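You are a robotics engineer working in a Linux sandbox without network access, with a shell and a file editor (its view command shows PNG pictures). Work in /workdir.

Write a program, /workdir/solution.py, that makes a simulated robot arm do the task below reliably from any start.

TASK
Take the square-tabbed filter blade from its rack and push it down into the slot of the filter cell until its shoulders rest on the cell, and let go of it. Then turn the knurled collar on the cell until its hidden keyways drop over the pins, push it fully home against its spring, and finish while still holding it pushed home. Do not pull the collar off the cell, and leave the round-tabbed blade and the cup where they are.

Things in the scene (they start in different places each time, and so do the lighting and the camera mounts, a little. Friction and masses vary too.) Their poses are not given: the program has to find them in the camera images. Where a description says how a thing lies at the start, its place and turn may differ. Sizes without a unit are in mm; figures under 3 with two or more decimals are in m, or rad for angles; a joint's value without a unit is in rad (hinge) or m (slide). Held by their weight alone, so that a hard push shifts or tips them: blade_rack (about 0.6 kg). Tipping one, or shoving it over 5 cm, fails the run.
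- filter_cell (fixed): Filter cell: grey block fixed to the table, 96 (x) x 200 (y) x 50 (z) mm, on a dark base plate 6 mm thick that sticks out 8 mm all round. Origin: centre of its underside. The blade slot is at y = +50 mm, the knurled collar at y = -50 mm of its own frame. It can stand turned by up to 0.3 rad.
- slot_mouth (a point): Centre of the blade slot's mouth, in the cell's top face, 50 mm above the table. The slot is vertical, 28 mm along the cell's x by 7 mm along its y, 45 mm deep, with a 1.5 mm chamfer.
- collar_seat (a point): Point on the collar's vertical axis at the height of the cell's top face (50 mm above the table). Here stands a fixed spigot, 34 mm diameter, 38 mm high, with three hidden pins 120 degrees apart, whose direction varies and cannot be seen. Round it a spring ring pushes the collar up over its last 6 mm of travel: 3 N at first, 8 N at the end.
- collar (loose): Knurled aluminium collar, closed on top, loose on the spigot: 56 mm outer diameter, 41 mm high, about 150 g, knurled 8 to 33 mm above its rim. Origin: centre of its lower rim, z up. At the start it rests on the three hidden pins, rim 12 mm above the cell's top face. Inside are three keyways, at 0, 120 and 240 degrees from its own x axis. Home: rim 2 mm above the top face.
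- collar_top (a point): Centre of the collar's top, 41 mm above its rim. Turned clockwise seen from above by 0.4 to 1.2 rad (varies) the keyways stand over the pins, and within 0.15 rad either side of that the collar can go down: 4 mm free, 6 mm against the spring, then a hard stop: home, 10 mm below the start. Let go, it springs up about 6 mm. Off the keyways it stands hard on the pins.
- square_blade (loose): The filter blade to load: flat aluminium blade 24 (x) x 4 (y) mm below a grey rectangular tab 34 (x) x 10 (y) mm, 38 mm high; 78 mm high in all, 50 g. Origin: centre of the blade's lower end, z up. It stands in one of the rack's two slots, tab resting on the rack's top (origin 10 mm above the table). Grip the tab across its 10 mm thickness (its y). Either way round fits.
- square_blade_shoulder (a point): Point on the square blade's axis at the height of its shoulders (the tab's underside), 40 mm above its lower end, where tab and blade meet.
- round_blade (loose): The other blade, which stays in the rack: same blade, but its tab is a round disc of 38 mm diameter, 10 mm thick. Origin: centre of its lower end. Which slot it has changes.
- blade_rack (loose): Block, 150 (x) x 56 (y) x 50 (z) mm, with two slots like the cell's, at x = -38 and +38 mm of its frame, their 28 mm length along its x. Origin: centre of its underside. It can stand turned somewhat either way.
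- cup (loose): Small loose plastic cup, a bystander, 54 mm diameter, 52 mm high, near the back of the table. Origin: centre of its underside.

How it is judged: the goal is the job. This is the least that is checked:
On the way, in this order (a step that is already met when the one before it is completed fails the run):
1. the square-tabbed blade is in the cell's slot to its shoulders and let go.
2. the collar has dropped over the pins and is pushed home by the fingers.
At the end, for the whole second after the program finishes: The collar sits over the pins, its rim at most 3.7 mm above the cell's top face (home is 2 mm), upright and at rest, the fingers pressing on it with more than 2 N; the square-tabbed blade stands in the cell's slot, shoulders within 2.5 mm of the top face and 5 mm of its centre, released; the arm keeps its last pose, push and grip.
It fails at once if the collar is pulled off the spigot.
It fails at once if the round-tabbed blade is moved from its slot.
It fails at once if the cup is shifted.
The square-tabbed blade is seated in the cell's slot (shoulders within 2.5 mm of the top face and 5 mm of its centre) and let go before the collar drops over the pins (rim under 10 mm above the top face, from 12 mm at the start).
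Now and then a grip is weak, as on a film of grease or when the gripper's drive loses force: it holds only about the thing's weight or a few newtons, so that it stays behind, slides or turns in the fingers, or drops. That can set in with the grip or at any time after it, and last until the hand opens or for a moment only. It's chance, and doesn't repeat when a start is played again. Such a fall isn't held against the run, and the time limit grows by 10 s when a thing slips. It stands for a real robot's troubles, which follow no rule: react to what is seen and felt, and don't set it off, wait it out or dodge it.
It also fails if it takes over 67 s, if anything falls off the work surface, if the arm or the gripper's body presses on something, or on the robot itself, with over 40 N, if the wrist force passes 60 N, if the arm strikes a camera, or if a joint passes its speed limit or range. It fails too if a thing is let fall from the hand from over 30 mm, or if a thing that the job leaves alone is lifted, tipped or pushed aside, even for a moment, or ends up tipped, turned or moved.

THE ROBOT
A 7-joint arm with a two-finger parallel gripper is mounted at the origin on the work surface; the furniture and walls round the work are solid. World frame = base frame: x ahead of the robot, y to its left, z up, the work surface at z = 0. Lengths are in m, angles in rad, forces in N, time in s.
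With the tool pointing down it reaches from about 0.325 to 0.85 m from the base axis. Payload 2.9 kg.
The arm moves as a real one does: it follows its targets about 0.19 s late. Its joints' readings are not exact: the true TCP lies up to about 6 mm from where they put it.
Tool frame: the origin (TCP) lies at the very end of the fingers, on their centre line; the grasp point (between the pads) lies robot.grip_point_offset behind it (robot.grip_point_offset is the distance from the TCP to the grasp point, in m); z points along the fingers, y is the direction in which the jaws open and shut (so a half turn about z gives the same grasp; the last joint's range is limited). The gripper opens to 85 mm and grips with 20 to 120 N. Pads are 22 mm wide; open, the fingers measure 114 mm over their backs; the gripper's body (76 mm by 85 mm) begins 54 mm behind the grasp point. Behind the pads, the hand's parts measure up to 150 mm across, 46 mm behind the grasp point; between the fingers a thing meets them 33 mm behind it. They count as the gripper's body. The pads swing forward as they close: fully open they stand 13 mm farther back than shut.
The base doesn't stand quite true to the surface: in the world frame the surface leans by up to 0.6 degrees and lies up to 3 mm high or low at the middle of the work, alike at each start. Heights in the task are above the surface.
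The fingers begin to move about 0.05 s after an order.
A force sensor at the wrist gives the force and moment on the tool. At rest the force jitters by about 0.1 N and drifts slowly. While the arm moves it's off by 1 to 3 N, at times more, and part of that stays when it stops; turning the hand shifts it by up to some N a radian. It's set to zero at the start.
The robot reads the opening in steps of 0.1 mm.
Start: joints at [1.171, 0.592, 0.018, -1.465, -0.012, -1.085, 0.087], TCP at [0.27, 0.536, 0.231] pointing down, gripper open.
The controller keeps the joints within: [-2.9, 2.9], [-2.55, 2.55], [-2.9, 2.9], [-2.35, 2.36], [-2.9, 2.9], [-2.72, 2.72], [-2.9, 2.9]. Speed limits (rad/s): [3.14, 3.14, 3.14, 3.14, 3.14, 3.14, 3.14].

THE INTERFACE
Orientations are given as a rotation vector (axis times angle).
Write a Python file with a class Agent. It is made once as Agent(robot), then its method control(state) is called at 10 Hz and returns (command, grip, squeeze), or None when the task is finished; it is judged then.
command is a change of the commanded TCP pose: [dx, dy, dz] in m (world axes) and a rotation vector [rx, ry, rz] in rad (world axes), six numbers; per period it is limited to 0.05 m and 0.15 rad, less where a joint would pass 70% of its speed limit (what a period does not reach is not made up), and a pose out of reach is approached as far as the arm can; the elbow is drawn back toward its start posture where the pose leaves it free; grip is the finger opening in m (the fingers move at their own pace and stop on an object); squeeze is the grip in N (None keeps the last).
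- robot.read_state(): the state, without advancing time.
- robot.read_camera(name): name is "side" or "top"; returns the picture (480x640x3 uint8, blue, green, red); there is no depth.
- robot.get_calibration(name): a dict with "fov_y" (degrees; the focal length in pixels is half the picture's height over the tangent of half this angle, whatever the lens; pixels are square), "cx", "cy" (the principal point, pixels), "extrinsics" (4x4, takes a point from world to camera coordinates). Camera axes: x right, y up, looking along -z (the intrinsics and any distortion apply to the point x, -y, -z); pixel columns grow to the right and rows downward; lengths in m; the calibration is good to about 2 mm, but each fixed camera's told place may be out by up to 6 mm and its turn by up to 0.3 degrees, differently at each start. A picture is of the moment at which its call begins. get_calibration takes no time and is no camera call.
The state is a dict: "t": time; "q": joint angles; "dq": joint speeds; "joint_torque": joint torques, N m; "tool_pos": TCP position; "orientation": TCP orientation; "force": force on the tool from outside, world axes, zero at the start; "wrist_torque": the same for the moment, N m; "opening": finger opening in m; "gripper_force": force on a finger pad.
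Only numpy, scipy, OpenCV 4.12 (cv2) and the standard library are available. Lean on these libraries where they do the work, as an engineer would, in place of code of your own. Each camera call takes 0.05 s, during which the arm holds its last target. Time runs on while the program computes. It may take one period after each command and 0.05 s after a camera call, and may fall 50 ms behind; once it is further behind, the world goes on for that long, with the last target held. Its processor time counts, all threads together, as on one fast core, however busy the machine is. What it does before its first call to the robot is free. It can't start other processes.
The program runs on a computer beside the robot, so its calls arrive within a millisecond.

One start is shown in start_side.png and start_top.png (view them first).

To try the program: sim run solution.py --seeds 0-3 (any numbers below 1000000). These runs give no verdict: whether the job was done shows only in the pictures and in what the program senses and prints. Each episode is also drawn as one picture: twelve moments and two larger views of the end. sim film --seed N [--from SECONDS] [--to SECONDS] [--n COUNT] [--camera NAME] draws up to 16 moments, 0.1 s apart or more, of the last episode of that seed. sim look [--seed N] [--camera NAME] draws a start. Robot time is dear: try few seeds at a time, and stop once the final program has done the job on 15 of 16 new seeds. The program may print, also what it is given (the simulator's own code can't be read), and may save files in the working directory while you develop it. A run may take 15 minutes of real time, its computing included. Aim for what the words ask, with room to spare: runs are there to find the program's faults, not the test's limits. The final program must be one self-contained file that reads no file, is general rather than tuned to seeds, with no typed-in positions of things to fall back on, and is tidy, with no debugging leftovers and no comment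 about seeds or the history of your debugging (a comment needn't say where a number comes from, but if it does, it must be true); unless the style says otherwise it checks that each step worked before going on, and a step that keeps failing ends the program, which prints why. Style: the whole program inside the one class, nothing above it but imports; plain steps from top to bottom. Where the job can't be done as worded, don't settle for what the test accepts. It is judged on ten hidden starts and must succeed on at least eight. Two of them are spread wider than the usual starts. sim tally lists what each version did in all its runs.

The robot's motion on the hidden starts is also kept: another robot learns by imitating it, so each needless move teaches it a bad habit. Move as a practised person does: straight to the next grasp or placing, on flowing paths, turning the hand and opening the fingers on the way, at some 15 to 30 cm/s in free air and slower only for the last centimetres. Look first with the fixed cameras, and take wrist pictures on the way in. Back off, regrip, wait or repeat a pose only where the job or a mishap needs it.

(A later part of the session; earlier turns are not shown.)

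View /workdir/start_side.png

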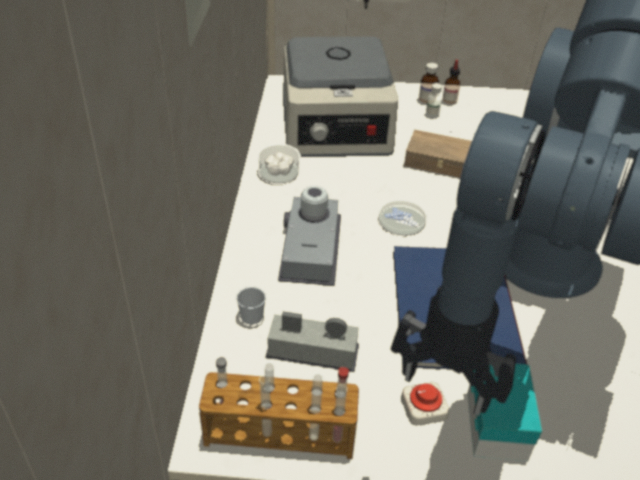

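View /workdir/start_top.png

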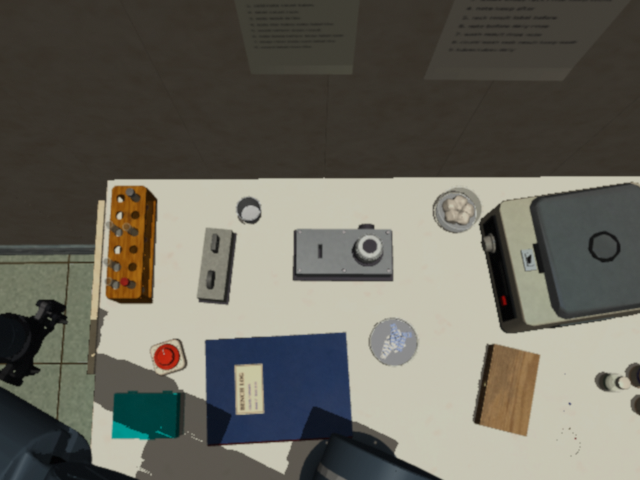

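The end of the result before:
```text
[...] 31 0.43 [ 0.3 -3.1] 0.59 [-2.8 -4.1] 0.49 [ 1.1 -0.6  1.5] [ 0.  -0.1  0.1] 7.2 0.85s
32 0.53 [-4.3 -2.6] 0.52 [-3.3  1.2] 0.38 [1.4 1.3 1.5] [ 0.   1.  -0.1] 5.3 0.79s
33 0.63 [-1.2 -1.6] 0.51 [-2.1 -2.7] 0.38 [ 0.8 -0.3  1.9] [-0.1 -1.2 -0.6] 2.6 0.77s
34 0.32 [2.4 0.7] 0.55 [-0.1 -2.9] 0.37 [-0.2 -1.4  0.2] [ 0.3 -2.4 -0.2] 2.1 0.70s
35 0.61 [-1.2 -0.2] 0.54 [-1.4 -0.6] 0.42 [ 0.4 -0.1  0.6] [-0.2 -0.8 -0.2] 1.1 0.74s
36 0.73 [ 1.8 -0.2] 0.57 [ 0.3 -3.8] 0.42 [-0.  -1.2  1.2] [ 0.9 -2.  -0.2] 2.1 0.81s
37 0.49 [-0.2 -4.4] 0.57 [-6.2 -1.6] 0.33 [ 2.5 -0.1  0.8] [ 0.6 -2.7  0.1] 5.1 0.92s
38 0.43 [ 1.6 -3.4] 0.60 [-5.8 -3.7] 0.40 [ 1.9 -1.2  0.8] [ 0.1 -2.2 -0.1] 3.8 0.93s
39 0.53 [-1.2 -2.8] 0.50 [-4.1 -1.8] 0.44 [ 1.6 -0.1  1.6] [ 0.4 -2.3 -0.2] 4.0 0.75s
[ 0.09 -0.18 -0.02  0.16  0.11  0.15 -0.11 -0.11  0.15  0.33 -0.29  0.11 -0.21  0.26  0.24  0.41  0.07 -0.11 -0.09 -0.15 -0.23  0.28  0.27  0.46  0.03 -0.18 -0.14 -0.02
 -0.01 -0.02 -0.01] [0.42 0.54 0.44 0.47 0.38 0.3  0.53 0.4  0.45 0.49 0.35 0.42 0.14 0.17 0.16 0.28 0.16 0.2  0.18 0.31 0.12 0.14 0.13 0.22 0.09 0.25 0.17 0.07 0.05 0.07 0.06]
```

```bash
cd /workdir; cat > dev/wrap.txt <<'E'


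import pickle
Base = Agent
class Agent(Base):
    def __init__(s, robot):
        s.L=[]; s.pics=[]; s.ev=[]
        super().__init__(robot)
    def shoot(s, camera):
        r=super().shoot(camera); s.pics.append((camera,)+r); return r
    def sight_hand(s, camera, state, *a):
        r=super().sight_hand(camera, state, *a); s.ev.append((state['t'],'sight %s at %s: %s %.2f'%(camera,(state['tool_pos']*1e3).round(),*r))); return r
    def control(s, st):
        c=super().control(st)
        names=[];g=s.steps
        while g is not None and getattr(g,'gi_frame',None): names.append(g.gi_code.co_name); g=g.gi_yieldfrom
        s.L.append(dict(st,target=s.target.copy(),yaw=s.yaw,F=s.force(),grip=s.grip,ph='/'.join(names[1:])))
        if c is None:
            keep={k:v for k,v in s.__dict__.items() if k not in('robot','steps')}
            pickle.dump(keep,open('/workdir/logs/last.pkl','wb'))
        return c
E
cat > dev/run.sh <<'E'
#!/bin/bash
cd /workdir; cat solution.py dev/wrap.txt $EXTRA > dev/dbg.py
for s in "$@"; do rm -f logs/last.pkl; sim run dev/dbg.py --seeds $s | grep -v '^1 run'; [ -f logs/last.pkl ] && mv logs/last.pkl logs/r$s.pkl; done
E
chmod +x dev/run.sh
cat > dev/show.py <<'E'
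import pickle,sys,numpy as np
np.set_printoptions(precision=1,suppress=True,linewidth=200,floatmode='fixed')
d=pickle.load(open(f'logs/r{sys.argv[1]}.pkl','rb'));a,b=(map(float,sys.argv[2:4]) if len(sys.argv)>2 else (0,99))
ev=list(d['ev']);from scipy.spatial.transform import Rotation
for l in d['L']:
    while ev and ev[0][0]<=l['t']:
        e=ev.pop(0)
        if a<=e[0]<=b:print('   ',e[1])
    if a<=l['t']<=b:print('%.1f'%l['t'],l['ph'][:22],l['tool_pos']*1e3,(l['tool_pos']-l['target'])*1e3,'F',l['F'],'y%.2f tz%.2f o%.1f g%.0f'%(Rotation.from_rotvec(l['orientation']).as_euler('xyz')[2],l['wrist_torque'][2],l['opening']*1e3,l['gripper_force']))
E
dev/run.sh 0; python3 dev/show.py 0 1 99
```

```text
seed 0: ran (17.99 s, 0.62 s of it while the program computed)
  peaks (forces smoothed over 0.04 s; joint_speed as a share of its limit): {'wrist_N': 60.13, 'joint_speed': 0.2}
seed 0 drawn, picture: /workdir/pics/film_43_0.png
1.0 take_blade/glide [281.2 527.0 233.5] [-33.4  41.5   6.5] F [0.4 0.8 0.1] y1.03 tz0.01 o36.2 g0
1.1 take_blade/glide [291.3 514.0 231.7] [-41.1  48.7   7.0] F [ 0.9 -0.3 -0.4] y0.96 tz-0.00 o30.1 g0
1.2 take_blade/glide [303.9 500.0 230.5] [-46.9  55.6   8.7] F [ 2.0  0.6 -0.2] y0.87 tz-0.01 o29.9 g0
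1.3 take_blade/glide [319.6 482.9 228.9] [-49.7  59.3  10.6] F [ 1.4 -0.7 -0.2] y0.77 tz-0.01 o29.9 g0
1.4 take_blade/glide [337.3 463.5 227.7] [-50.2  60.6  13.7] F [ 3.3 -0.2 -0.4] y0.65 tz-0.03 o29.9 g0
    sight top at [356. 444. 227.]: [0.25 0.15] 0.53
1.5 take_blade/glide [356.0 443.6 227.5] [-49.7  61.4  18.7] F [ 4.4 -1.3 -0.1] y0.53 tz-0.04 o29.9 g0
1.6 take_blade/glide [382.4 415.1 225.8] [-41.3  53.2  23.5] F [ 6.2 -3.8  0.9] y0.36 tz-0.05 o29.9 g0
    sight top at [395. 401. 222.]: [0.25 0.35] 0.50
1.8 take_blade/glide [394.9 401.4 222.1] [-46.5  59.6  28.3] F [ 4.9 -2.3  0.0] y0.26 tz-0.05 o29.9 g0
1.9 take_blade/glide [418.9 373.8 214.1] [-39.5  51.2  31.5] F [ 7.2 -6.4 -0.0] y0.10 tz-0.08 o29.9 g0
    sight side at [431. 360. 208.]: [ 0.35 -0.35] 0.50
2.0 take_blade/glide [430.9 360.3 208.3] [-40.6  52.6  38.7] F [ 5.9 -5.0  0.9] y0.00 tz-0.08 o29.9 g0
2.1 take_blade/glide [452.0 332.4 194.5] [-28.1  34.3  39.1] F [ 6.8 -8.1 -0.8] y-0.15 tz-0.08 o29.9 g0
2.2 take_blade/glide [462.0 321.1 185.4] [-22.0  27.5  43.5] F [ 6.8 -7.2  1.2] y-0.24 tz-0.09 o29.9 g0
    sight side at [473. 309. 173.]: [0.45 0.35] 0.62
2.4 take_blade/glide [473.0 309.1 173.5] [-11.8  16.5  41.7] F [ 7.0 -9.0 -0.1] y-0.32 tz-0.10 o29.9 g0
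2.5 take_blade/glide [486.5 296.2 155.3] [ 1.7  3.5 23.6] F [  7.4 -10.0  -0.1] y-0.38 tz-0.12 o29.9 g0
2.6 take_blade/glide [486.6 292.9 143.6] [ 1.3  0.0 19.9] F [ 6.7 -9.6 -0.2] y-0.39 tz-0.10 o29.9 g0
2.7 take_blade/glide [484.3 293.9 135.1] [-1.4  0.8 19.4] F [ 6.3 -8.8 -1.0] y-0.39 tz-0.10 o29.9 g0
2.8 take_blade/glide [484.9 295.0 130.4] [-1.2  1.7 22.7] F [ 7.0 -8.9  0.1] y-0.39 tz-0.11 o29.9 g0
2.9 take_blade/glide [485.9 294.3 123.5] [-0.6  0.8 23.8] F [ 7.1 -9.3  0.5] y-0.39 tz-0.10 o29.9 g0
3.0 take_blade/glide [485.8 293.9 114.7] [-1.1  0.2 22.7] F [ 6.4 -9.7  0.2] y-0.39 tz-0.10 o29.9 g0
3.1 take_blade/glide [486.1 293.6 106.0] [-0.8 -0.1 21.1] F [ 7.0 -8.5  0.1] y-0.39 tz-0.10 o29.9 g0
3.2 take_blade/glide [486.5 293.5  97.9] [-0.4 -0.2 20.0] F [ 6.5 -9.3 -0.0] y-0.39 tz-0.10 o29.9 g0
3.3 take_blade/glide [486.8 293.5  90.4] [-0.2 -0.2 19.5] F [ 6.7 -9.1 -0.2] y-0.39 tz-0.10 o29.9 g0
3.4 take_blade/glide [487.0 293.5  83.4] [-0.0 -0.2 19.5] F [ 6.4 -9.2  0.3] y-0.39 tz-0.11 o29.9 g0
3.5 take_blade/glide [487.1 293.6  76.6] [ 0.1 -0.1 19.6] F [ 6.9 -8.7 -0.2] y-0.39 tz-0.10 o29.9 g0
3.6 take_blade/glide [487.2 293.6  69.6] [ 0.1 -0.1 14.5] F [ 6.3 -8.9 -0.4] y-0.39 tz-0.11 o29.9 g0
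3.7 take_blade/settle [487.1 293.5  62.6] [ 0.1 -0.2  7.5] F [ 6.7 -9.0  0.0] y-0.39 tz-0.10 o29.9 g0
3.8 take_blade/settle [486.5 293.1  57.2] [-0.5 -0.5  2.2] F [ 6.7 -9.1 -0.3] y-0.39 tz-0.10 o29.9 g0
3.9 take_blade/close_on [486.7 293.1  55.5] [-0.3 -0.6  0.4] F [0.0 0.0 0.0] y-0.39 tz-0.10 o29.9 g0
4.0 take_blade/close_on [486.9 293.1  54.7] [-0.2 -0.6 -0.3] F [-0.2  0.5  0.2] y-0.39 tz-0.11 o24.1 g0
4.1 take_blade/close_on [486.4 292.9  53.7] [-0.6 -0.8 -1.3] F [-0.0  0.2  0.4] y-0.39 tz-0.10 o16.8 g0
4.2 take_blade/close_on [486.0 292.5  52.8] [-1.0 -1.1 -2.3] F [0.1 0.3 0.6] y-0.39 tz-0.11 o14.1 g0
4.3 carry_blade/glide [485.9 292.5  52.2] [-1.1 -1.1 -4.1] F [-0.2  2.0  5.9] y-0.39 tz-0.09 o9.5 g40
4.4 carry_blade/glide [486.1 292.6  52.2] [-1.0 -1.1 -5.2] F [0.3 0.9 1.7] y-0.39 tz-0.11 o9.5 g39
4.5 carry_blade/glide [485.8 292.7  52.9] [-1.3 -1.0 -5.1] F [ 0.2  0.8 -0.6] y-0.39 tz-0.10 o9.5 g39
4.6 carry_blade/glide [486.6 292.9  55.2] [-0.4 -0.8 -8.6] F [ 0.3  0.4 -0.2] y-0.39 tz-0.10 o9.5 g39
4.7 carry_blade/glide [487.6 293.5  57.3] [  0.6  -0.2 -16.6] F [-0.1  0.3 -0.1] y-0.39 tz-0.12 o9.5 g39
4.8 carry_blade/glide [488.6 294.4  60.1] [  1.6   0.7 -28.6] F [-1.7  0.4 -1.4] y-0.39 tz-0.09 o9.5 g39
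4.9 carry_blade/glide [488.5 294.2  66.7] [  1.5   0.5 -33.3] F [ 0.7  0.3 -0.5] y-0.39 tz-0.11 o9.5 g39
5.0 carry_blade/glide [486.2 292.6  77.7] [ -0.5   3.8 -41.9] F [ 0.6  1.0 -0.7] y-0.39 tz-0.09 o9.5 g39
5.1 carry_blade/glide [484.6 291.3  90.5] [ -1.0  19.4 -46.9] F [-0.1  1.5 -1.2] y-0.39 tz-0.10 o9.5 g39
5.2 carry_blade/glide [484.1 288.8 105.4] [  0.1  42.0 -44.2] F [ 0.0  0.3 -1.2] y-0.39 tz-0.10 o9.5 g39
5.3 carry_blade/glide [487.0 282.7 124.3] [  4.8  63.1 -31.8] F [-0.1  0.5 -1.0] y-0.38 tz-0.10 o9.5 g39
5.4 carry_blade/glide [490.1 269.0 142.6] [  9.7  77.2 -16.0] F [-0.2  1.7 -0.0] y-0.36 tz-0.11 o9.5 g39
5.5 carry_blade/glide [487.8 246.5 153.4] [ 9.2 82.6 -4.0] F [-0.7  0.0  0.3] y-0.35 tz-0.10 o9.5 g39
5.6 carry_blade/glide [484.4 220.1 159.5] [ 7.3 79.9  6.5] F [-0.2  0.8  0.6] y-0.33 tz-0.10 o9.5 g39
    sight side at [480. 191. 162.]: [-0.15  0.05] 0.61
5.7 carry_blade/glide [480.0 190.5 161.6] [ 4.2 68.6 15.6] F [-0.7 -0.5  0.7] y-0.32 tz-0.10 o9.5 g39
5.9 carry_blade/glide [477.9 148.3 158.1] [ 2.8 38.6 21.0] F [-0.2 -0.3  0.3] y-0.31 tz-0.11 o9.5 g39
6.0 carry_blade/glide [478.5 137.2 153.9] [ 3.7 32.7 26.1] F [0.2 1.2 0.0] y-0.30 tz-0.09 o9.5 g39
    sight side at [478. 123. 150.]: [0.05 0.05] 0.61
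6.1 carry_blade/glide [478.3 122.6 149.5] [ 3.7 18.7 26.7] F [-0.1  0.1  0.2] y-0.29 tz-0.09 o9.5 g39
6.3 insert_blade/glide [478.4 108.5 138.8] [ 3.7  4.7 21.0] F [-0.6 -0.6 -0.2] y-0.29 tz-0.10 o9.5 g39
6.4 insert_blade/glide [476.4 104.8 130.6] [ 1.8  1.0 17.8] F [-0.0 -0.1 -0.2] y-0.29 tz-0.11 o9.5 g39
6.5 insert_blade/glide [475.7 102.9 123.7] [ 1.1 -0.9 15.9] F [-0.1  0.1 -0.5] y-0.29 tz-0.10 o9.5 g39
6.6 insert_blade/glide [475.3 102.2 117.9] [ 0.7 -1.5 15.1] F [-0.5 -0.7 -0.2] y-0.29 tz-0.09 o9.5 g39
6.7 insert_blade/glide [475.0 103.2 112.4] [ 0.5 -0.5 13.4] F [ 0.5  0.5 -0.1] y-0.29 tz-0.10 o9.5 g39
    sight side at [475. 103. 107.]: [0.05 0.05] 0.56
6.8 insert_blade/descend [474.9 103.4 107.2] [ 0.2 -0.3  9.0] F [0.0 0.0 0.0] y-0.29 tz-0.10 o9.5 g39
6.9 insert_blade/descend [474.3 103.3 100.8] [-0.3 -0.3  3.4] F [-0.3  0.3 -0.3] y-0.29 tz-0.08 o9.5 g39
7.0 insert_blade/descend [474.4 103.3  99.2] [-0.2 -0.4  2.6] F [ 0.0 -0.1 -0.1] y-0.29 tz-0.10 o9.5 g39
7.1 insert_blade/descend [474.8 103.4  98.6] [ 0.2 -0.2  2.8] F [-0.1  0.3 -0.1] y-0.29 tz-0.10 o9.5 g39
7.2 insert_blade/descend [474.9 103.5  97.9] [ 0.3 -0.2  2.9] F [-0.1  0.1 -0.0] y-0.29 tz-0.10 o9.5 g39
7.3 insert_blade/descend [474.9 103.5  97.0] [ 0.2 -0.1  2.8] F [ 0.3  0.1 -0.2] y-0.29 tz-0.10 o9.5 g39
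7.4 insert_blade/descend [474.8 103.5  96.0] [ 0.1 -0.2  2.6] F [-0.1  0.1 -0.0] y-0.29 tz-0.11 o9.5 g39
7.5 insert_blade/descend [474.7 103.5  95.1] [ 0.1 -0.2  2.5] F [ 0.1  0.2 -0.3] y-0.29 tz-0.10 o9.5 g39
7.6 insert_blade/descend [474.7 103.5  94.3] [ 0.1 -0.2  2.5] F [ 0.2  0.1 -0.2] y-0.29 tz-0.10 o9.5 g39
7.7 insert_blade/descend [474.7 103.5  93.5] [ 0.1 -0.2  2.5] F [ 0.1  0.2 -0.2] y-0.29 tz-0.09 o9.5 g39
7.8 insert_blade/descend [474.7 103.5  92.7] [ 0.1 -0.2  2.5] F [ 0.3  0.1 -0.4] y-0.29 tz-0.10 o9.5 g39
7.9 insert_blade/descend [474.7 103.5  91.9] [ 0.1 -0.2  2.5] F [ 0.2  0.2 -0.2] y-0.29 tz-0.10 o9.5 g39
8.0 insert_blade/descend [474.7 103.5  91.1] [ 0.1 -0.2  2.5] F [ 0.1 -0.0 -0.1] y-0.29 tz-0.10 o9.5 g39
8.1 insert_blade/descend [474.7 103.5  90.3] [ 0.0 -0.2  2.5] F [ 0.3  0.1 -0.1] y-0.29 tz-0.09 o9.5 g39
8.2 insert_blade/descend [474.7 103.5  89.5] [ 0.0 -0.2  2.5] F [0.0 0.2 0.1] y-0.29 tz-0.10 o9.5 g39
8.3 insert_blade/descend [474.7 103.5  88.7] [-0.1 -0.2  4.0] F [ 0.0 -0.0 -0.0] y-0.29 tz-0.09 o9.5 g39
8.4 insert_blade/descend [474.7 103.5  87.9] [-0.0 -0.2  7.0] F [-0.0 -0.1  0.1] y-0.29 tz-0.09 o9.5 g39
8.5 insert_blade/descend [474.9 103.5  86.5] [ 0.2 -0.1  9.6] F [ 0.1  0.4 -0.0] y-0.29 tz-0.10 o9.5 g39
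8.6 insert_blade/descend [475.1 103.6  83.8] [ 0.3 -0.1 11.0] F [ 0.1 -0.3 -0.3] y-0.29 tz-0.10 o9.5 g39
8.7 insert_blade/descend [474.9 103.5  80.0] [ 0.1 -0.1 11.1] F [ 0.1 -0.3  0.2] y-0.29 tz-0.10 o9.5 g39
8.8 insert_blade/descend [474.7 103.5  75.9] [-0.1 -0.2 11.0] F [ 0.2  0.0 -0.4] y-0.29 tz-0.09 o9.5 g39
8.9 insert_blade/descend [474.7 103.4  71.9] [-0.1 -0.2 10.5] F [ 0.0 -0.2 -0.1] y-0.29 tz-0.10 o9.5 g39
9.0 insert_blade/descend [474.7 103.4  68.0] [-0.0 -0.2  8.5] F [0.1 0.0 0.1] y-0.29 tz-0.09 o9.5 g39
9.1 insert_blade/descend [474.7 103.4  64.3] [-0.0 -0.2  5.8] F [-0.2 -0.1 -0.3] y-0.29 tz-0.10 o9.5 g39
9.2 insert_blade/descend [474.6 103.4  61.3] [-0.2 -0.2  3.5] F [-0.2 -0.3 -0.5] y-0.29 tz-0.10 o9.5 g39
9.3 insert_blade/descend [474.6 103.4  59.6] [-0.2 -0.2  2.3] F [ 0.1 -0.2 -0.3] y-0.29 tz-0.10 o9.5 g39
9.4 insert_blade/descend [474.8 103.4  58.8] [ 0.0 -0.2  2.1] F [0.0 0.1 0.1] y-0.29 tz-0.10 o9.5 g39
9.5 insert_blade/descend [475.0 103.5  58.2] [ 0.2 -0.1  2.2] F [ 0.2  0.1 -0.3] y-0.29 tz-0.10 o9.5 g39
9.6 insert_blade/descend [475.0 103.5  57.6] [ 0.2 -0.1  2.2] F [ 0.3 -0.1  0.0] y-0.29 tz-0.10 o9.5 g39
9.7 insert_blade/descend [474.9 103.5  56.9] [ 0.1 -0.1  2.1] F [ 0.1  0.0 -0.3] y-0.29 tz-0.09 o9.5 g39
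9.8 insert_blade/descend [474.9 103.5  56.2] [ 0.1 -0.2  2.0] F [ 0.0 -0.2 -0.1] y-0.29 tz-0.10 o9.5 g39
9.9 insert_blade/descend [474.8 103.5  55.6] [ 0.1 -0.2  2.0] F [ 0.0 -0.1 -0.2] y-0.29 tz-0.10 o9.5 g39
10.0 insert_blade/descend [474.8 103.5  55.0] [ 0.1 -0.2  1.9] F [ 0.0 -0.0 -0.1] y-0.29 tz-0.10 o9.5 g39
10.1 insert_blade/descend [474.8 103.5  54.4] [ 0.0 -0.2  1.9] F [-0.0  0.0 -0.0] y-0.29 tz-0.10 o9.5 g39
10.2 insert_blade/descend [474.8 103.4  53.8] [ 0.0 -0.2  1.9] F [ 0.1  0.1 -0.2] y-0.29 tz-0.10 o9.5 g39
10.3 insert_blade/descend [474.8 103.5  53.2] [ 0.0 -0.2  1.9] F [ 0.1 -0.2 -0.2] y-0.29 tz-0.10 o9.5 g39
10.4 insert_blade/descend [474.8 103.5  52.6] [ 0.0 -0.2  1.9] F [-0.1  0.1 -0.0] y-0.29 tz-0.09 o9.5 g39
10.5 insert_blade [474.9 103.4  52.5] [ 0.1 -0.2  1.8] F [-2.2  1.1 13.0] y-0.29 tz-0.10 o9.5 g41
10.6 insert_blade [475.1 103.5  51.7] [ 0.3 -0.1  1.1] F [ 0.4 -0.0  0.2] y-0.29 tz-0.09 o15.5 g0
10.7 take_collar/glide [475.2 103.5  51.2] [ 0.4 -0.2 -3.9] F [ 0.4 -0.0  0.7] y-0.29 tz-0.09 o30.3 g0
10.8 take_collar/glide [474.8 103.4  50.9] [  0.0  -0.2 -13.3] F [-0.2 -0.1  0.3] y-0.29 tz-0.10 o35.0 g0
10.9 take_collar/glide [474.9 103.5  51.0] [  0.2  -0.2 -26.7] F [0.4 0.1 0.4] y-0.29 tz-0.10 o35.0 g0
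11.0 take_collar/glide [473.5 103.4  52.3] [ -1.3  -0.3 -30.4] F [ 0.8  0.0 -0.9] y-0.29 tz-0.09 o35.0 g0
11.1 take_collar/glide [469.3 103.5  61.6] [ -4.4   3.6 -40.0] F [-0.4  0.1 -0.4] y-0.29 tz-0.09 o35.0 g0
11.2 take_collar/glide [470.1 102.2  74.2] [  0.6  16.3 -46.1] F [-0.5  0.4 -0.2] y-0.30 tz-0.09 o40.9 g0
11.3 take_collar/glide [471.7 100.7  88.2] [  9.3  38.8 -44.2] F [0.2 0.1 0.0] y-0.30 tz-0.10 o55.6 g0
11.4 take_collar/glide [470.3  96.6 105.4] [ 14.7  57.6 -29.3] F [-0.7  0.2 -1.0] y-0.29 tz-0.11 o69.9 g0
11.5 take_collar/glide [472.9  84.4 123.8] [22.7 63.4 -6.3] F [1.6 1.0 0.5] y-0.28 tz-0.11 o75.0 g0
11.6 take_collar/glide [468.2  62.7 134.4] [21.2 52.5 14.0] F [-0.3 -0.4  1.5] y-0.29 tz-0.10 o75.0 g0
    sight side at [460.  41. 136.]: [-0.65  0.55] 0.63
11.7 take_collar/glide [459.6  41.1 136.2] [13.3 33.5 25.8] F [ 0.0 -0.8  1.5] y-0.29 tz-0.10 o75.0 g0
11.9 take_collar/glide [452.3  15.3 129.3] [ 6.0  7.7 19.5] F [ 0.8 -0.6  1.5] y-0.29 tz-0.10 o75.0 g0
12.0 take_collar/glide [450.8  11.1 122.7] [ 4.6  3.6 20.9] F [ 0.3 -0.5  0.2] y-0.29 tz-0.10 o75.0 g0
12.1 take_collar/glide [447.5   7.7 114.6] [ 1.3  0.2 20.7] F [-0.0 -0.2  0.1] y-0.29 tz-0.10 o75.0 g0
12.2 take_collar/glide [446.9   5.8 108.4] [ 0.8 -1.7 22.6] F [ 0.0 -0.4  0.7] y-0.29 tz-0.09 o75.0 g0
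12.3 take_collar/glide [446.8   6.1 100.8] [ 0.8 -1.3 23.0] F [0.3 0.3 0.3] y-0.29 tz-0.10 o75.0 g0
12.4 take_collar/glide [446.4   6.8  92.4] [ 0.4 -0.6 21.4] F [-0.4  0.6  0.2] y-0.29 tz-0.10 o75.0 g0
12.5 take_collar/glide [446.1   6.9  84.1] [ 0.2 -0.5 14.8] F [0.2 0.6 0.1] y-0.29 tz-0.10 o75.0 g0
12.6 take_collar/settle [445.9   7.0  76.5] [-0.1 -0.4  7.2] F [0.1 0.3 0.5] y-0.29 tz-0.10 o75.0 g0
12.7 take_collar/settle [445.3   6.9  71.3] [-0.7 -0.5  2.1] F [-0.1  0.0 -0.3] y-0.29 tz-0.09 o75.0 g0
12.8 take_collar/close_on [445.5   7.0  69.8] [-0.4 -0.4  0.6] F [0.0 0.0 0.0] y-0.29 tz-0.09 o75.0 g0
12.9 take_collar/close_on [446.2   7.2  69.8] [ 0.2 -0.2  0.6] F [ 0.1 -0.0  0.3] y-0.29 tz-0.10 o69.3 g0
13.0 take_collar/close_on [446.1   7.3  69.7] [ 0.2 -0.1  0.5] F [ 0.3 -0.0  0.3] y-0.29 tz-0.10 o61.9 g0
13.1 take_collar/close_on [446.1   7.4  69.7] [0.2 0.0 0.5] F [0.1 0.0 0.3] y-0.29 tz-0.10 o60.0 g0
13.2 turn_collar [446.1   7.5  69.9] [0.2 0.1 0.6] F [-2.6  0.7 13.0] y-0.29 tz-0.10 o55.3 g39
13.3 turn_collar [446.4   7.5  69.9] [0.5 0.1 0.7] F [ 0.2 -0.2  8.3] y-0.29 tz-0.09 o55.1 g43
13.4 turn_collar [446.4   7.6  69.9] [0.5 0.2 0.7] F [ 0.2 -1.8 10.9] y-0.29 tz-0.08 o55.1 g43
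13.5 turn_collar [446.4   7.7  69.8] [0.5 0.3 0.3] F [ 0.1  1.9 26.0] y-0.31 tz0.01 o55.1 g45
13.6 turn_collar [446.1   7.0  69.7] [ 0.1 -0.4 -0.1] F [ 3.0  3.5 30.2] y-0.33 tz-0.03 o55.1 g45
13.7 turn_collar [445.5   6.5  69.7] [-0.5 -1.0 -0.4] F [ 0.3  3.9 31.3] y-0.36 tz0.04 o55.1 g45
13.8 turn_collar [445.7   6.4  69.6] [-0.3 -1.1 -0.8] F [-1.8  3.4 31.4] y-0.40 tz0.03 o55.1 g45
13.9 turn_collar [446.0   6.3  69.6] [ 0.1 -1.3 -1.1] F [-3.3  3.2 29.5] y-0.44 tz0.01 o55.1 g45
14.0 turn_collar [446.3   6.2  69.6] [ 0.4 -1.4 -1.3] F [-1.2  2.2 23.6] y-0.48 tz-0.01 o55.1 g44
14.1 turn_collar [446.2   6.2  69.6] [ 0.3 -1.4 -1.4] F [-0.2  1.2 18.3] y-0.52 tz-0.05 o55.1 g44
14.2 turn_collar [445.9   6.2  69.5] [-0.0 -1.4 -1.6] F [ 0.3  0.8 13.5] y-0.56 tz-0.06 o55.1 g43
14.3 turn_collar [445.5   6.3  69.4] [-0.4 -1.3 -1.7] F [0.1 1.0 9.8] y-0.60 tz-0.07 o55.1 g43
14.4 turn_collar [445.2   6.5  69.2] [-0.7 -1.1 -1.8] F [0.8 1.3 5.5] y-0.64 tz-0.09 o55.1 g43
14.5 push_collar [445.0   6.7  68.8] [-0.9 -0.9 -1.8] F [ 1.4  1.4 -1.0] y-0.68 tz-0.12 o55.1 g43
14.6 push_collar [444.9   6.8  68.6] [-1.1 -0.9 -1.4] F [ 1.9  1.8 -1.3] y-0.72 tz-0.12 o55.1 g43
14.7 push_collar [444.9   6.7  69.1] [-1.0 -0.9 -0.5] F [ 1.6  1.1 -1.5] y-0.74 tz-0.12 o55.1 g43
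14.8 push_collar [444.9   6.8  69.4] [-1.0 -0.9  0.4] F [ 0.2  0.1 -1.3] y-0.75 tz-0.13 o55.1 g43
14.9 push_collar [444.9   6.9  69.4] [-1.1 -0.8  0.9] F [ 0.3 -0.1 -1.5] y-0.75 tz-0.12 o55.1 g43
15.0 push_collar [444.9   6.9  69.4] [-1.1 -0.8  1.4] F [-0.1 -0.0 -1.5] y-0.76 tz-0.13 o55.1 g43
15.1 push_collar [445.3   6.3  69.6] [-0.7 -1.4  2.1] F [ 1.1  1.3 -1.3] y-0.76 tz-0.12 o55.1 g43
15.2 push_collar [445.3   7.3  69.1] [-0.7 -0.4  2.1] F [-0.1 -0.3 -1.5] y-0.75 tz-0.13 o55.1 g43
15.3 push_collar [445.8   8.5  68.7] [-0.2  0.9  2.2] F [ 0.4 -4.2 -0.5] y-0.75 tz-0.12 o55.1 g43
15.4 push_collar [446.0   8.6  68.4] [-0.0  1.0  2.3] F [-0.4 -5.0 -0.4] y-0.75 tz-0.13 o55.1 g43
15.5 push_collar [446.1   8.6  68.0] [0.2 1.1 2.5] F [-0.5 -5.4 -0.4] y-0.75 tz-0.13 o55.1 g43
15.6 push_collar [446.3   8.6  67.7] [0.4 1.2 2.7] F [-0.5 -5.6 -0.5] y-0.75 tz-0.13 o55.1 g43
15.7 push_collar [446.7   8.6  67.3] [0.8 1.3 2.8] F [-3.7 -5.3  0.3] y-0.75 tz-0.12 o55.1 g43
15.8 push_collar [446.6   8.6  66.8] [0.8 1.4 2.8] F [-2.5 -4.8  0.0] y-0.75 tz-0.13 o55.1 g43
15.9 push_collar [446.7   8.6  66.3] [0.8 1.4 2.8] F [-2.5 -4.5 -0.2] y-0.75 tz-0.11 o55.1 g43
16.0 push_collar [446.7   8.6  66.0] [0.9 1.5 3.0] F [-3.2 -3.7  2.7] y-0.75 tz-0.11 o55.1 g43
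16.1 push_collar [446.7   8.6  65.3] [1.0 1.5 2.8] F [-3.3 -2.7  3.0] y-0.75 tz-0.11 o55.1 g43
16.2 push_collar [446.7   8.5  64.5] [1.0 1.5 2.4] F [-2.6 -0.8  3.2] y-0.75 tz-0.11 o55.1 g43
16.3 push_collar [446.9   8.3  63.8] [1.2 1.2 2.3] F [-1.6  0.3  3.4] y-0.75 tz-0.12 o55.1 g43
16.4 push_collar [447.1   7.9  63.3] [1.4 0.8 2.3] F [-0.4  0.4  3.6] y-0.75 tz-0.12 o55.1 g43
16.5 push_collar [447.2   7.6  62.9] [1.5 0.5 2.4] F [0.2 1.3 4.1] y-0.75 tz-0.12 o55.1 g43
16.6 push_collar [447.0   7.3  62.5] [1.3 0.2 2.5] F [0.6 1.0 4.3] y-0.75 tz-0.14 o55.1 g43
16.7 push_collar [446.9   7.1  62.0] [1.2 0.0 2.5] F [0.8 1.3 4.9] y-0.75 tz-0.13 o55.1 g43
16.8 push_collar [446.4   6.9  60.9] [ 0.7 -0.2  1.9] F [1.2 0.8 5.4] y-0.75 tz-0.14 o55.1 g43
16.9 push_collar [446.2   6.8  60.2] [ 0.5 -0.3  1.7] F [1.2 0.7 6.1] y-0.75 tz-0.13 o55.1 g44
17.0 push_collar [446.2   6.8  60.0] [ 0.5 -0.3  1.5] F [-0.4  1.6 14.2] y-0.75 tz-0.11 o55.1 g44
17.1 push_collar [446.2   6.8  60.0] [ 0.6 -0.3  1.4] F [-2.1  2.7 23.0] y-0.75 tz-0.12 o55.1 g45
17.2 push_collar [446.2   6.8  59.9] [ 0.6 -0.4  1.4] F [-3.1  3.5 28.9] y-0.75 tz-0.10 o55.1 g46
17.3 push_collar [446.2   6.8  59.9] [ 0.7 -0.5  1.4] F [-3.7  4.1 34.0] y-0.75 tz-0.10 o55.1 g47
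17.4 push_collar [446.2   6.8  59.9] [ 0.7 -0.5  1.4] F [-4.4  4.7 38.6] y-0.75 tz-0.09 o55.1 g47
17.5 push_collar [446.2   6.8  59.9] [ 0.8 -0.6  1.3] F [-4.9  5.3 43.2] y-0.75 tz-0.10 o55.1 g47
17.6 push_collar [446.2   6.8  59.8] [ 0.9 -0.7  1.3] F [-5.2  5.6 47.1] y-0.75 tz-0.10 o55.1 g48
17.7 push_collar [446.2   6.8  59.8] [ 1.0 -0.8  1.3] F [-5.7  6.3 51.2] y-0.75 tz-0.11 o55.1 g48
17.8  [446.2   6.8  59.8] [ 1.0 -0.8  1.3] F [-6.0  6.2 55.3] y-0.75 tz-0.10 o55.1 g49
```

```bash
cd /workdir; sim tally | tail -3; cat > dev/v8.py <<'E'
import pickle,cv2,numpy as np,sys
rows=[]
for s in sys.argv[1:]:
    d=pickle.load(open(f'logs/r{s}.pkl','rb'));r=[]
    for n,st,im in d['pics'][2:]:
        if n!='side':continue
        h=d['cameras'][n]@np.r_[st['tool_pos'],1];uv=h[:2]/h[2]
        z=cv2.resize(cv2.getRectSubPix(im,(70,90),tuple(uv)),None,fx=4,fy=4,interpolation=cv2.INTER_CUBIC);r.append(z)
    rows.append(np.hstack((r+[r[0]*0]*7)[:7]))
cv2.imwrite('pics/t.png',np.vstack(rows))
E
python3 dev/v8.py 0
```

View /workdir/pics/film_43_0.png

View /workdir/pics/t.png

```text
version 3, dev/ex2.py: 1 runs, on seeds 10; peak wrist force 1 N, highest fall 0 mm, largest shift of a thing to be left alone 0 mm
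version 4, dev/dbg.py: 1 runs, on seeds 0; peak wrist force 60 N, highest fall 0 mm, largest shift of a thing to be left alone 3 mm
The program as it stands hasn't run.
```

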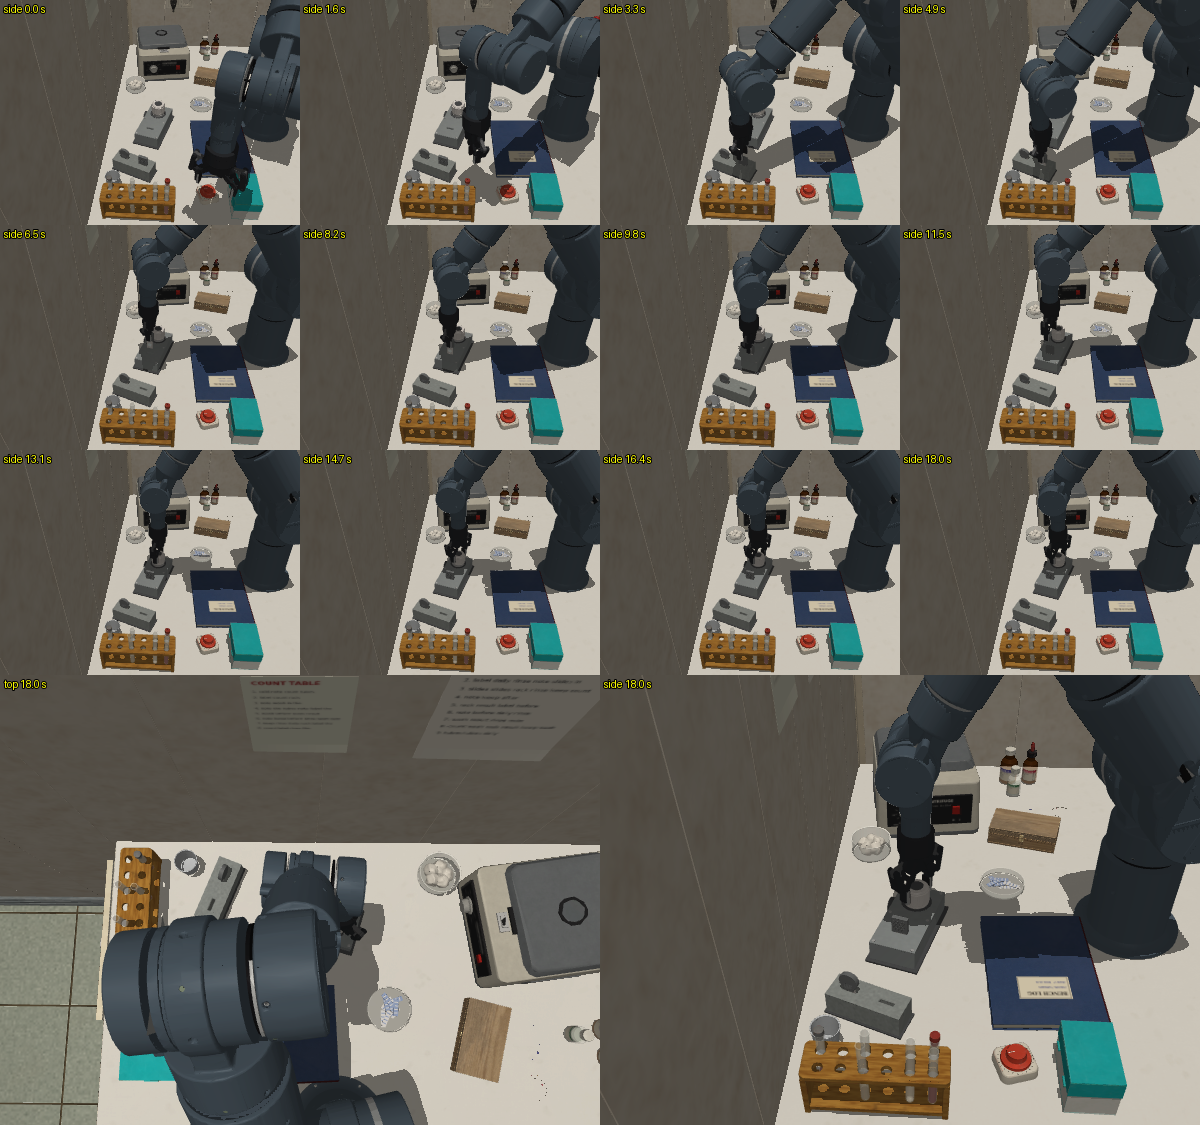

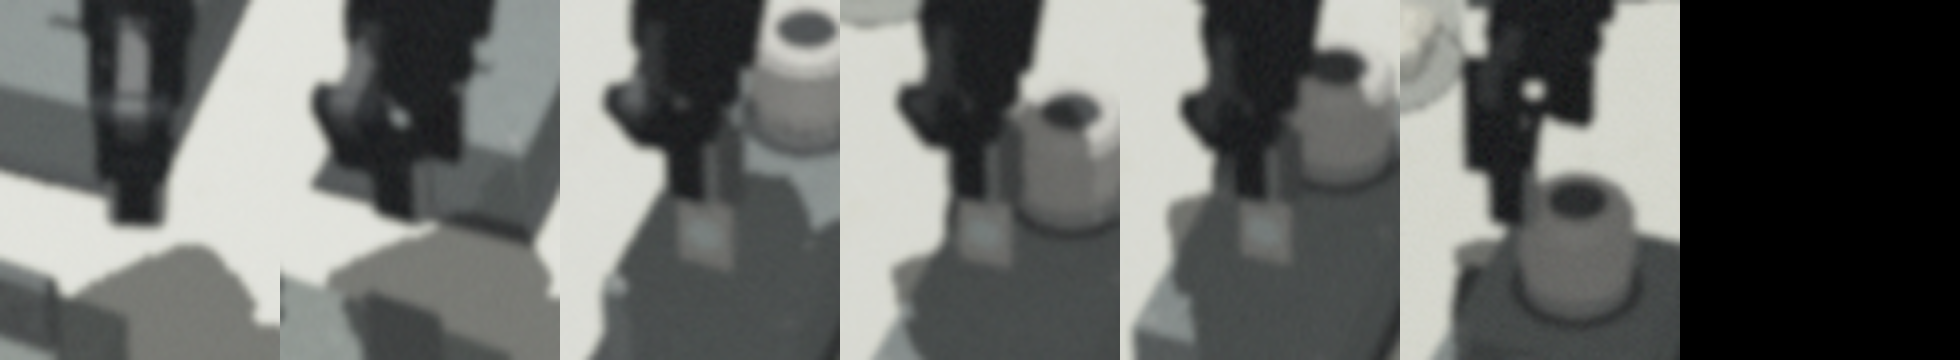

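```bash
cd /workdir; cat > dev/v9.py <<'E'
import pickle,cv2,numpy as np,sys
rows=[]
for s in sys.argv[1:]:
    d=pickle.load(open(f'logs/r{s}.pkl','rb'));P=[p for p in d['pics'] if p[0]=='side']
    h=d['cameras']['side']@np.r_[d['guess']['rack'],.05,1];uv=h[:2]/h[2]
    a,b=[cv2.resize(cv2.getRectSubPix(p[2],(150,110),tuple(uv)),None,fx=4,fy=4,interpolation=cv2.INTER_CUBIC) for p in (P[0],P[-1])]
    rows.append(np.hstack([a,b,np.uint8(np.clip(128+2*(b*(a.mean()/b.mean())-a),0,255))]))
cv2.imwrite('pics/t.png',np.vstack(rows))
E
python3 dev/v9.py 0
```

View /workdir/pics/t.png

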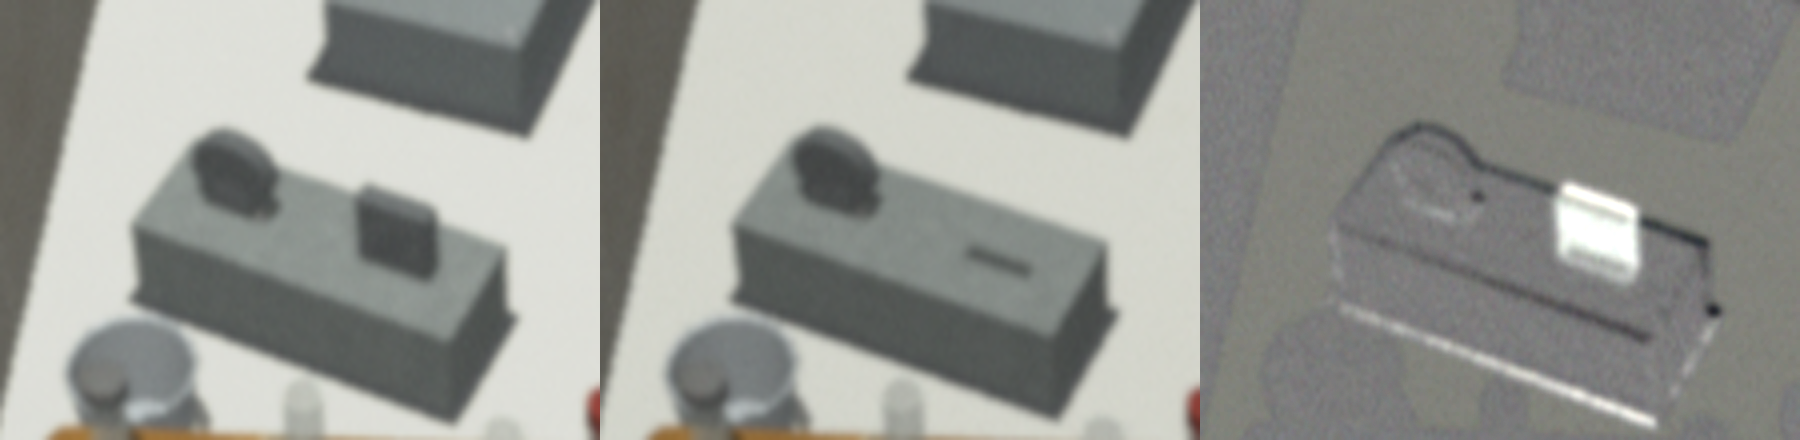

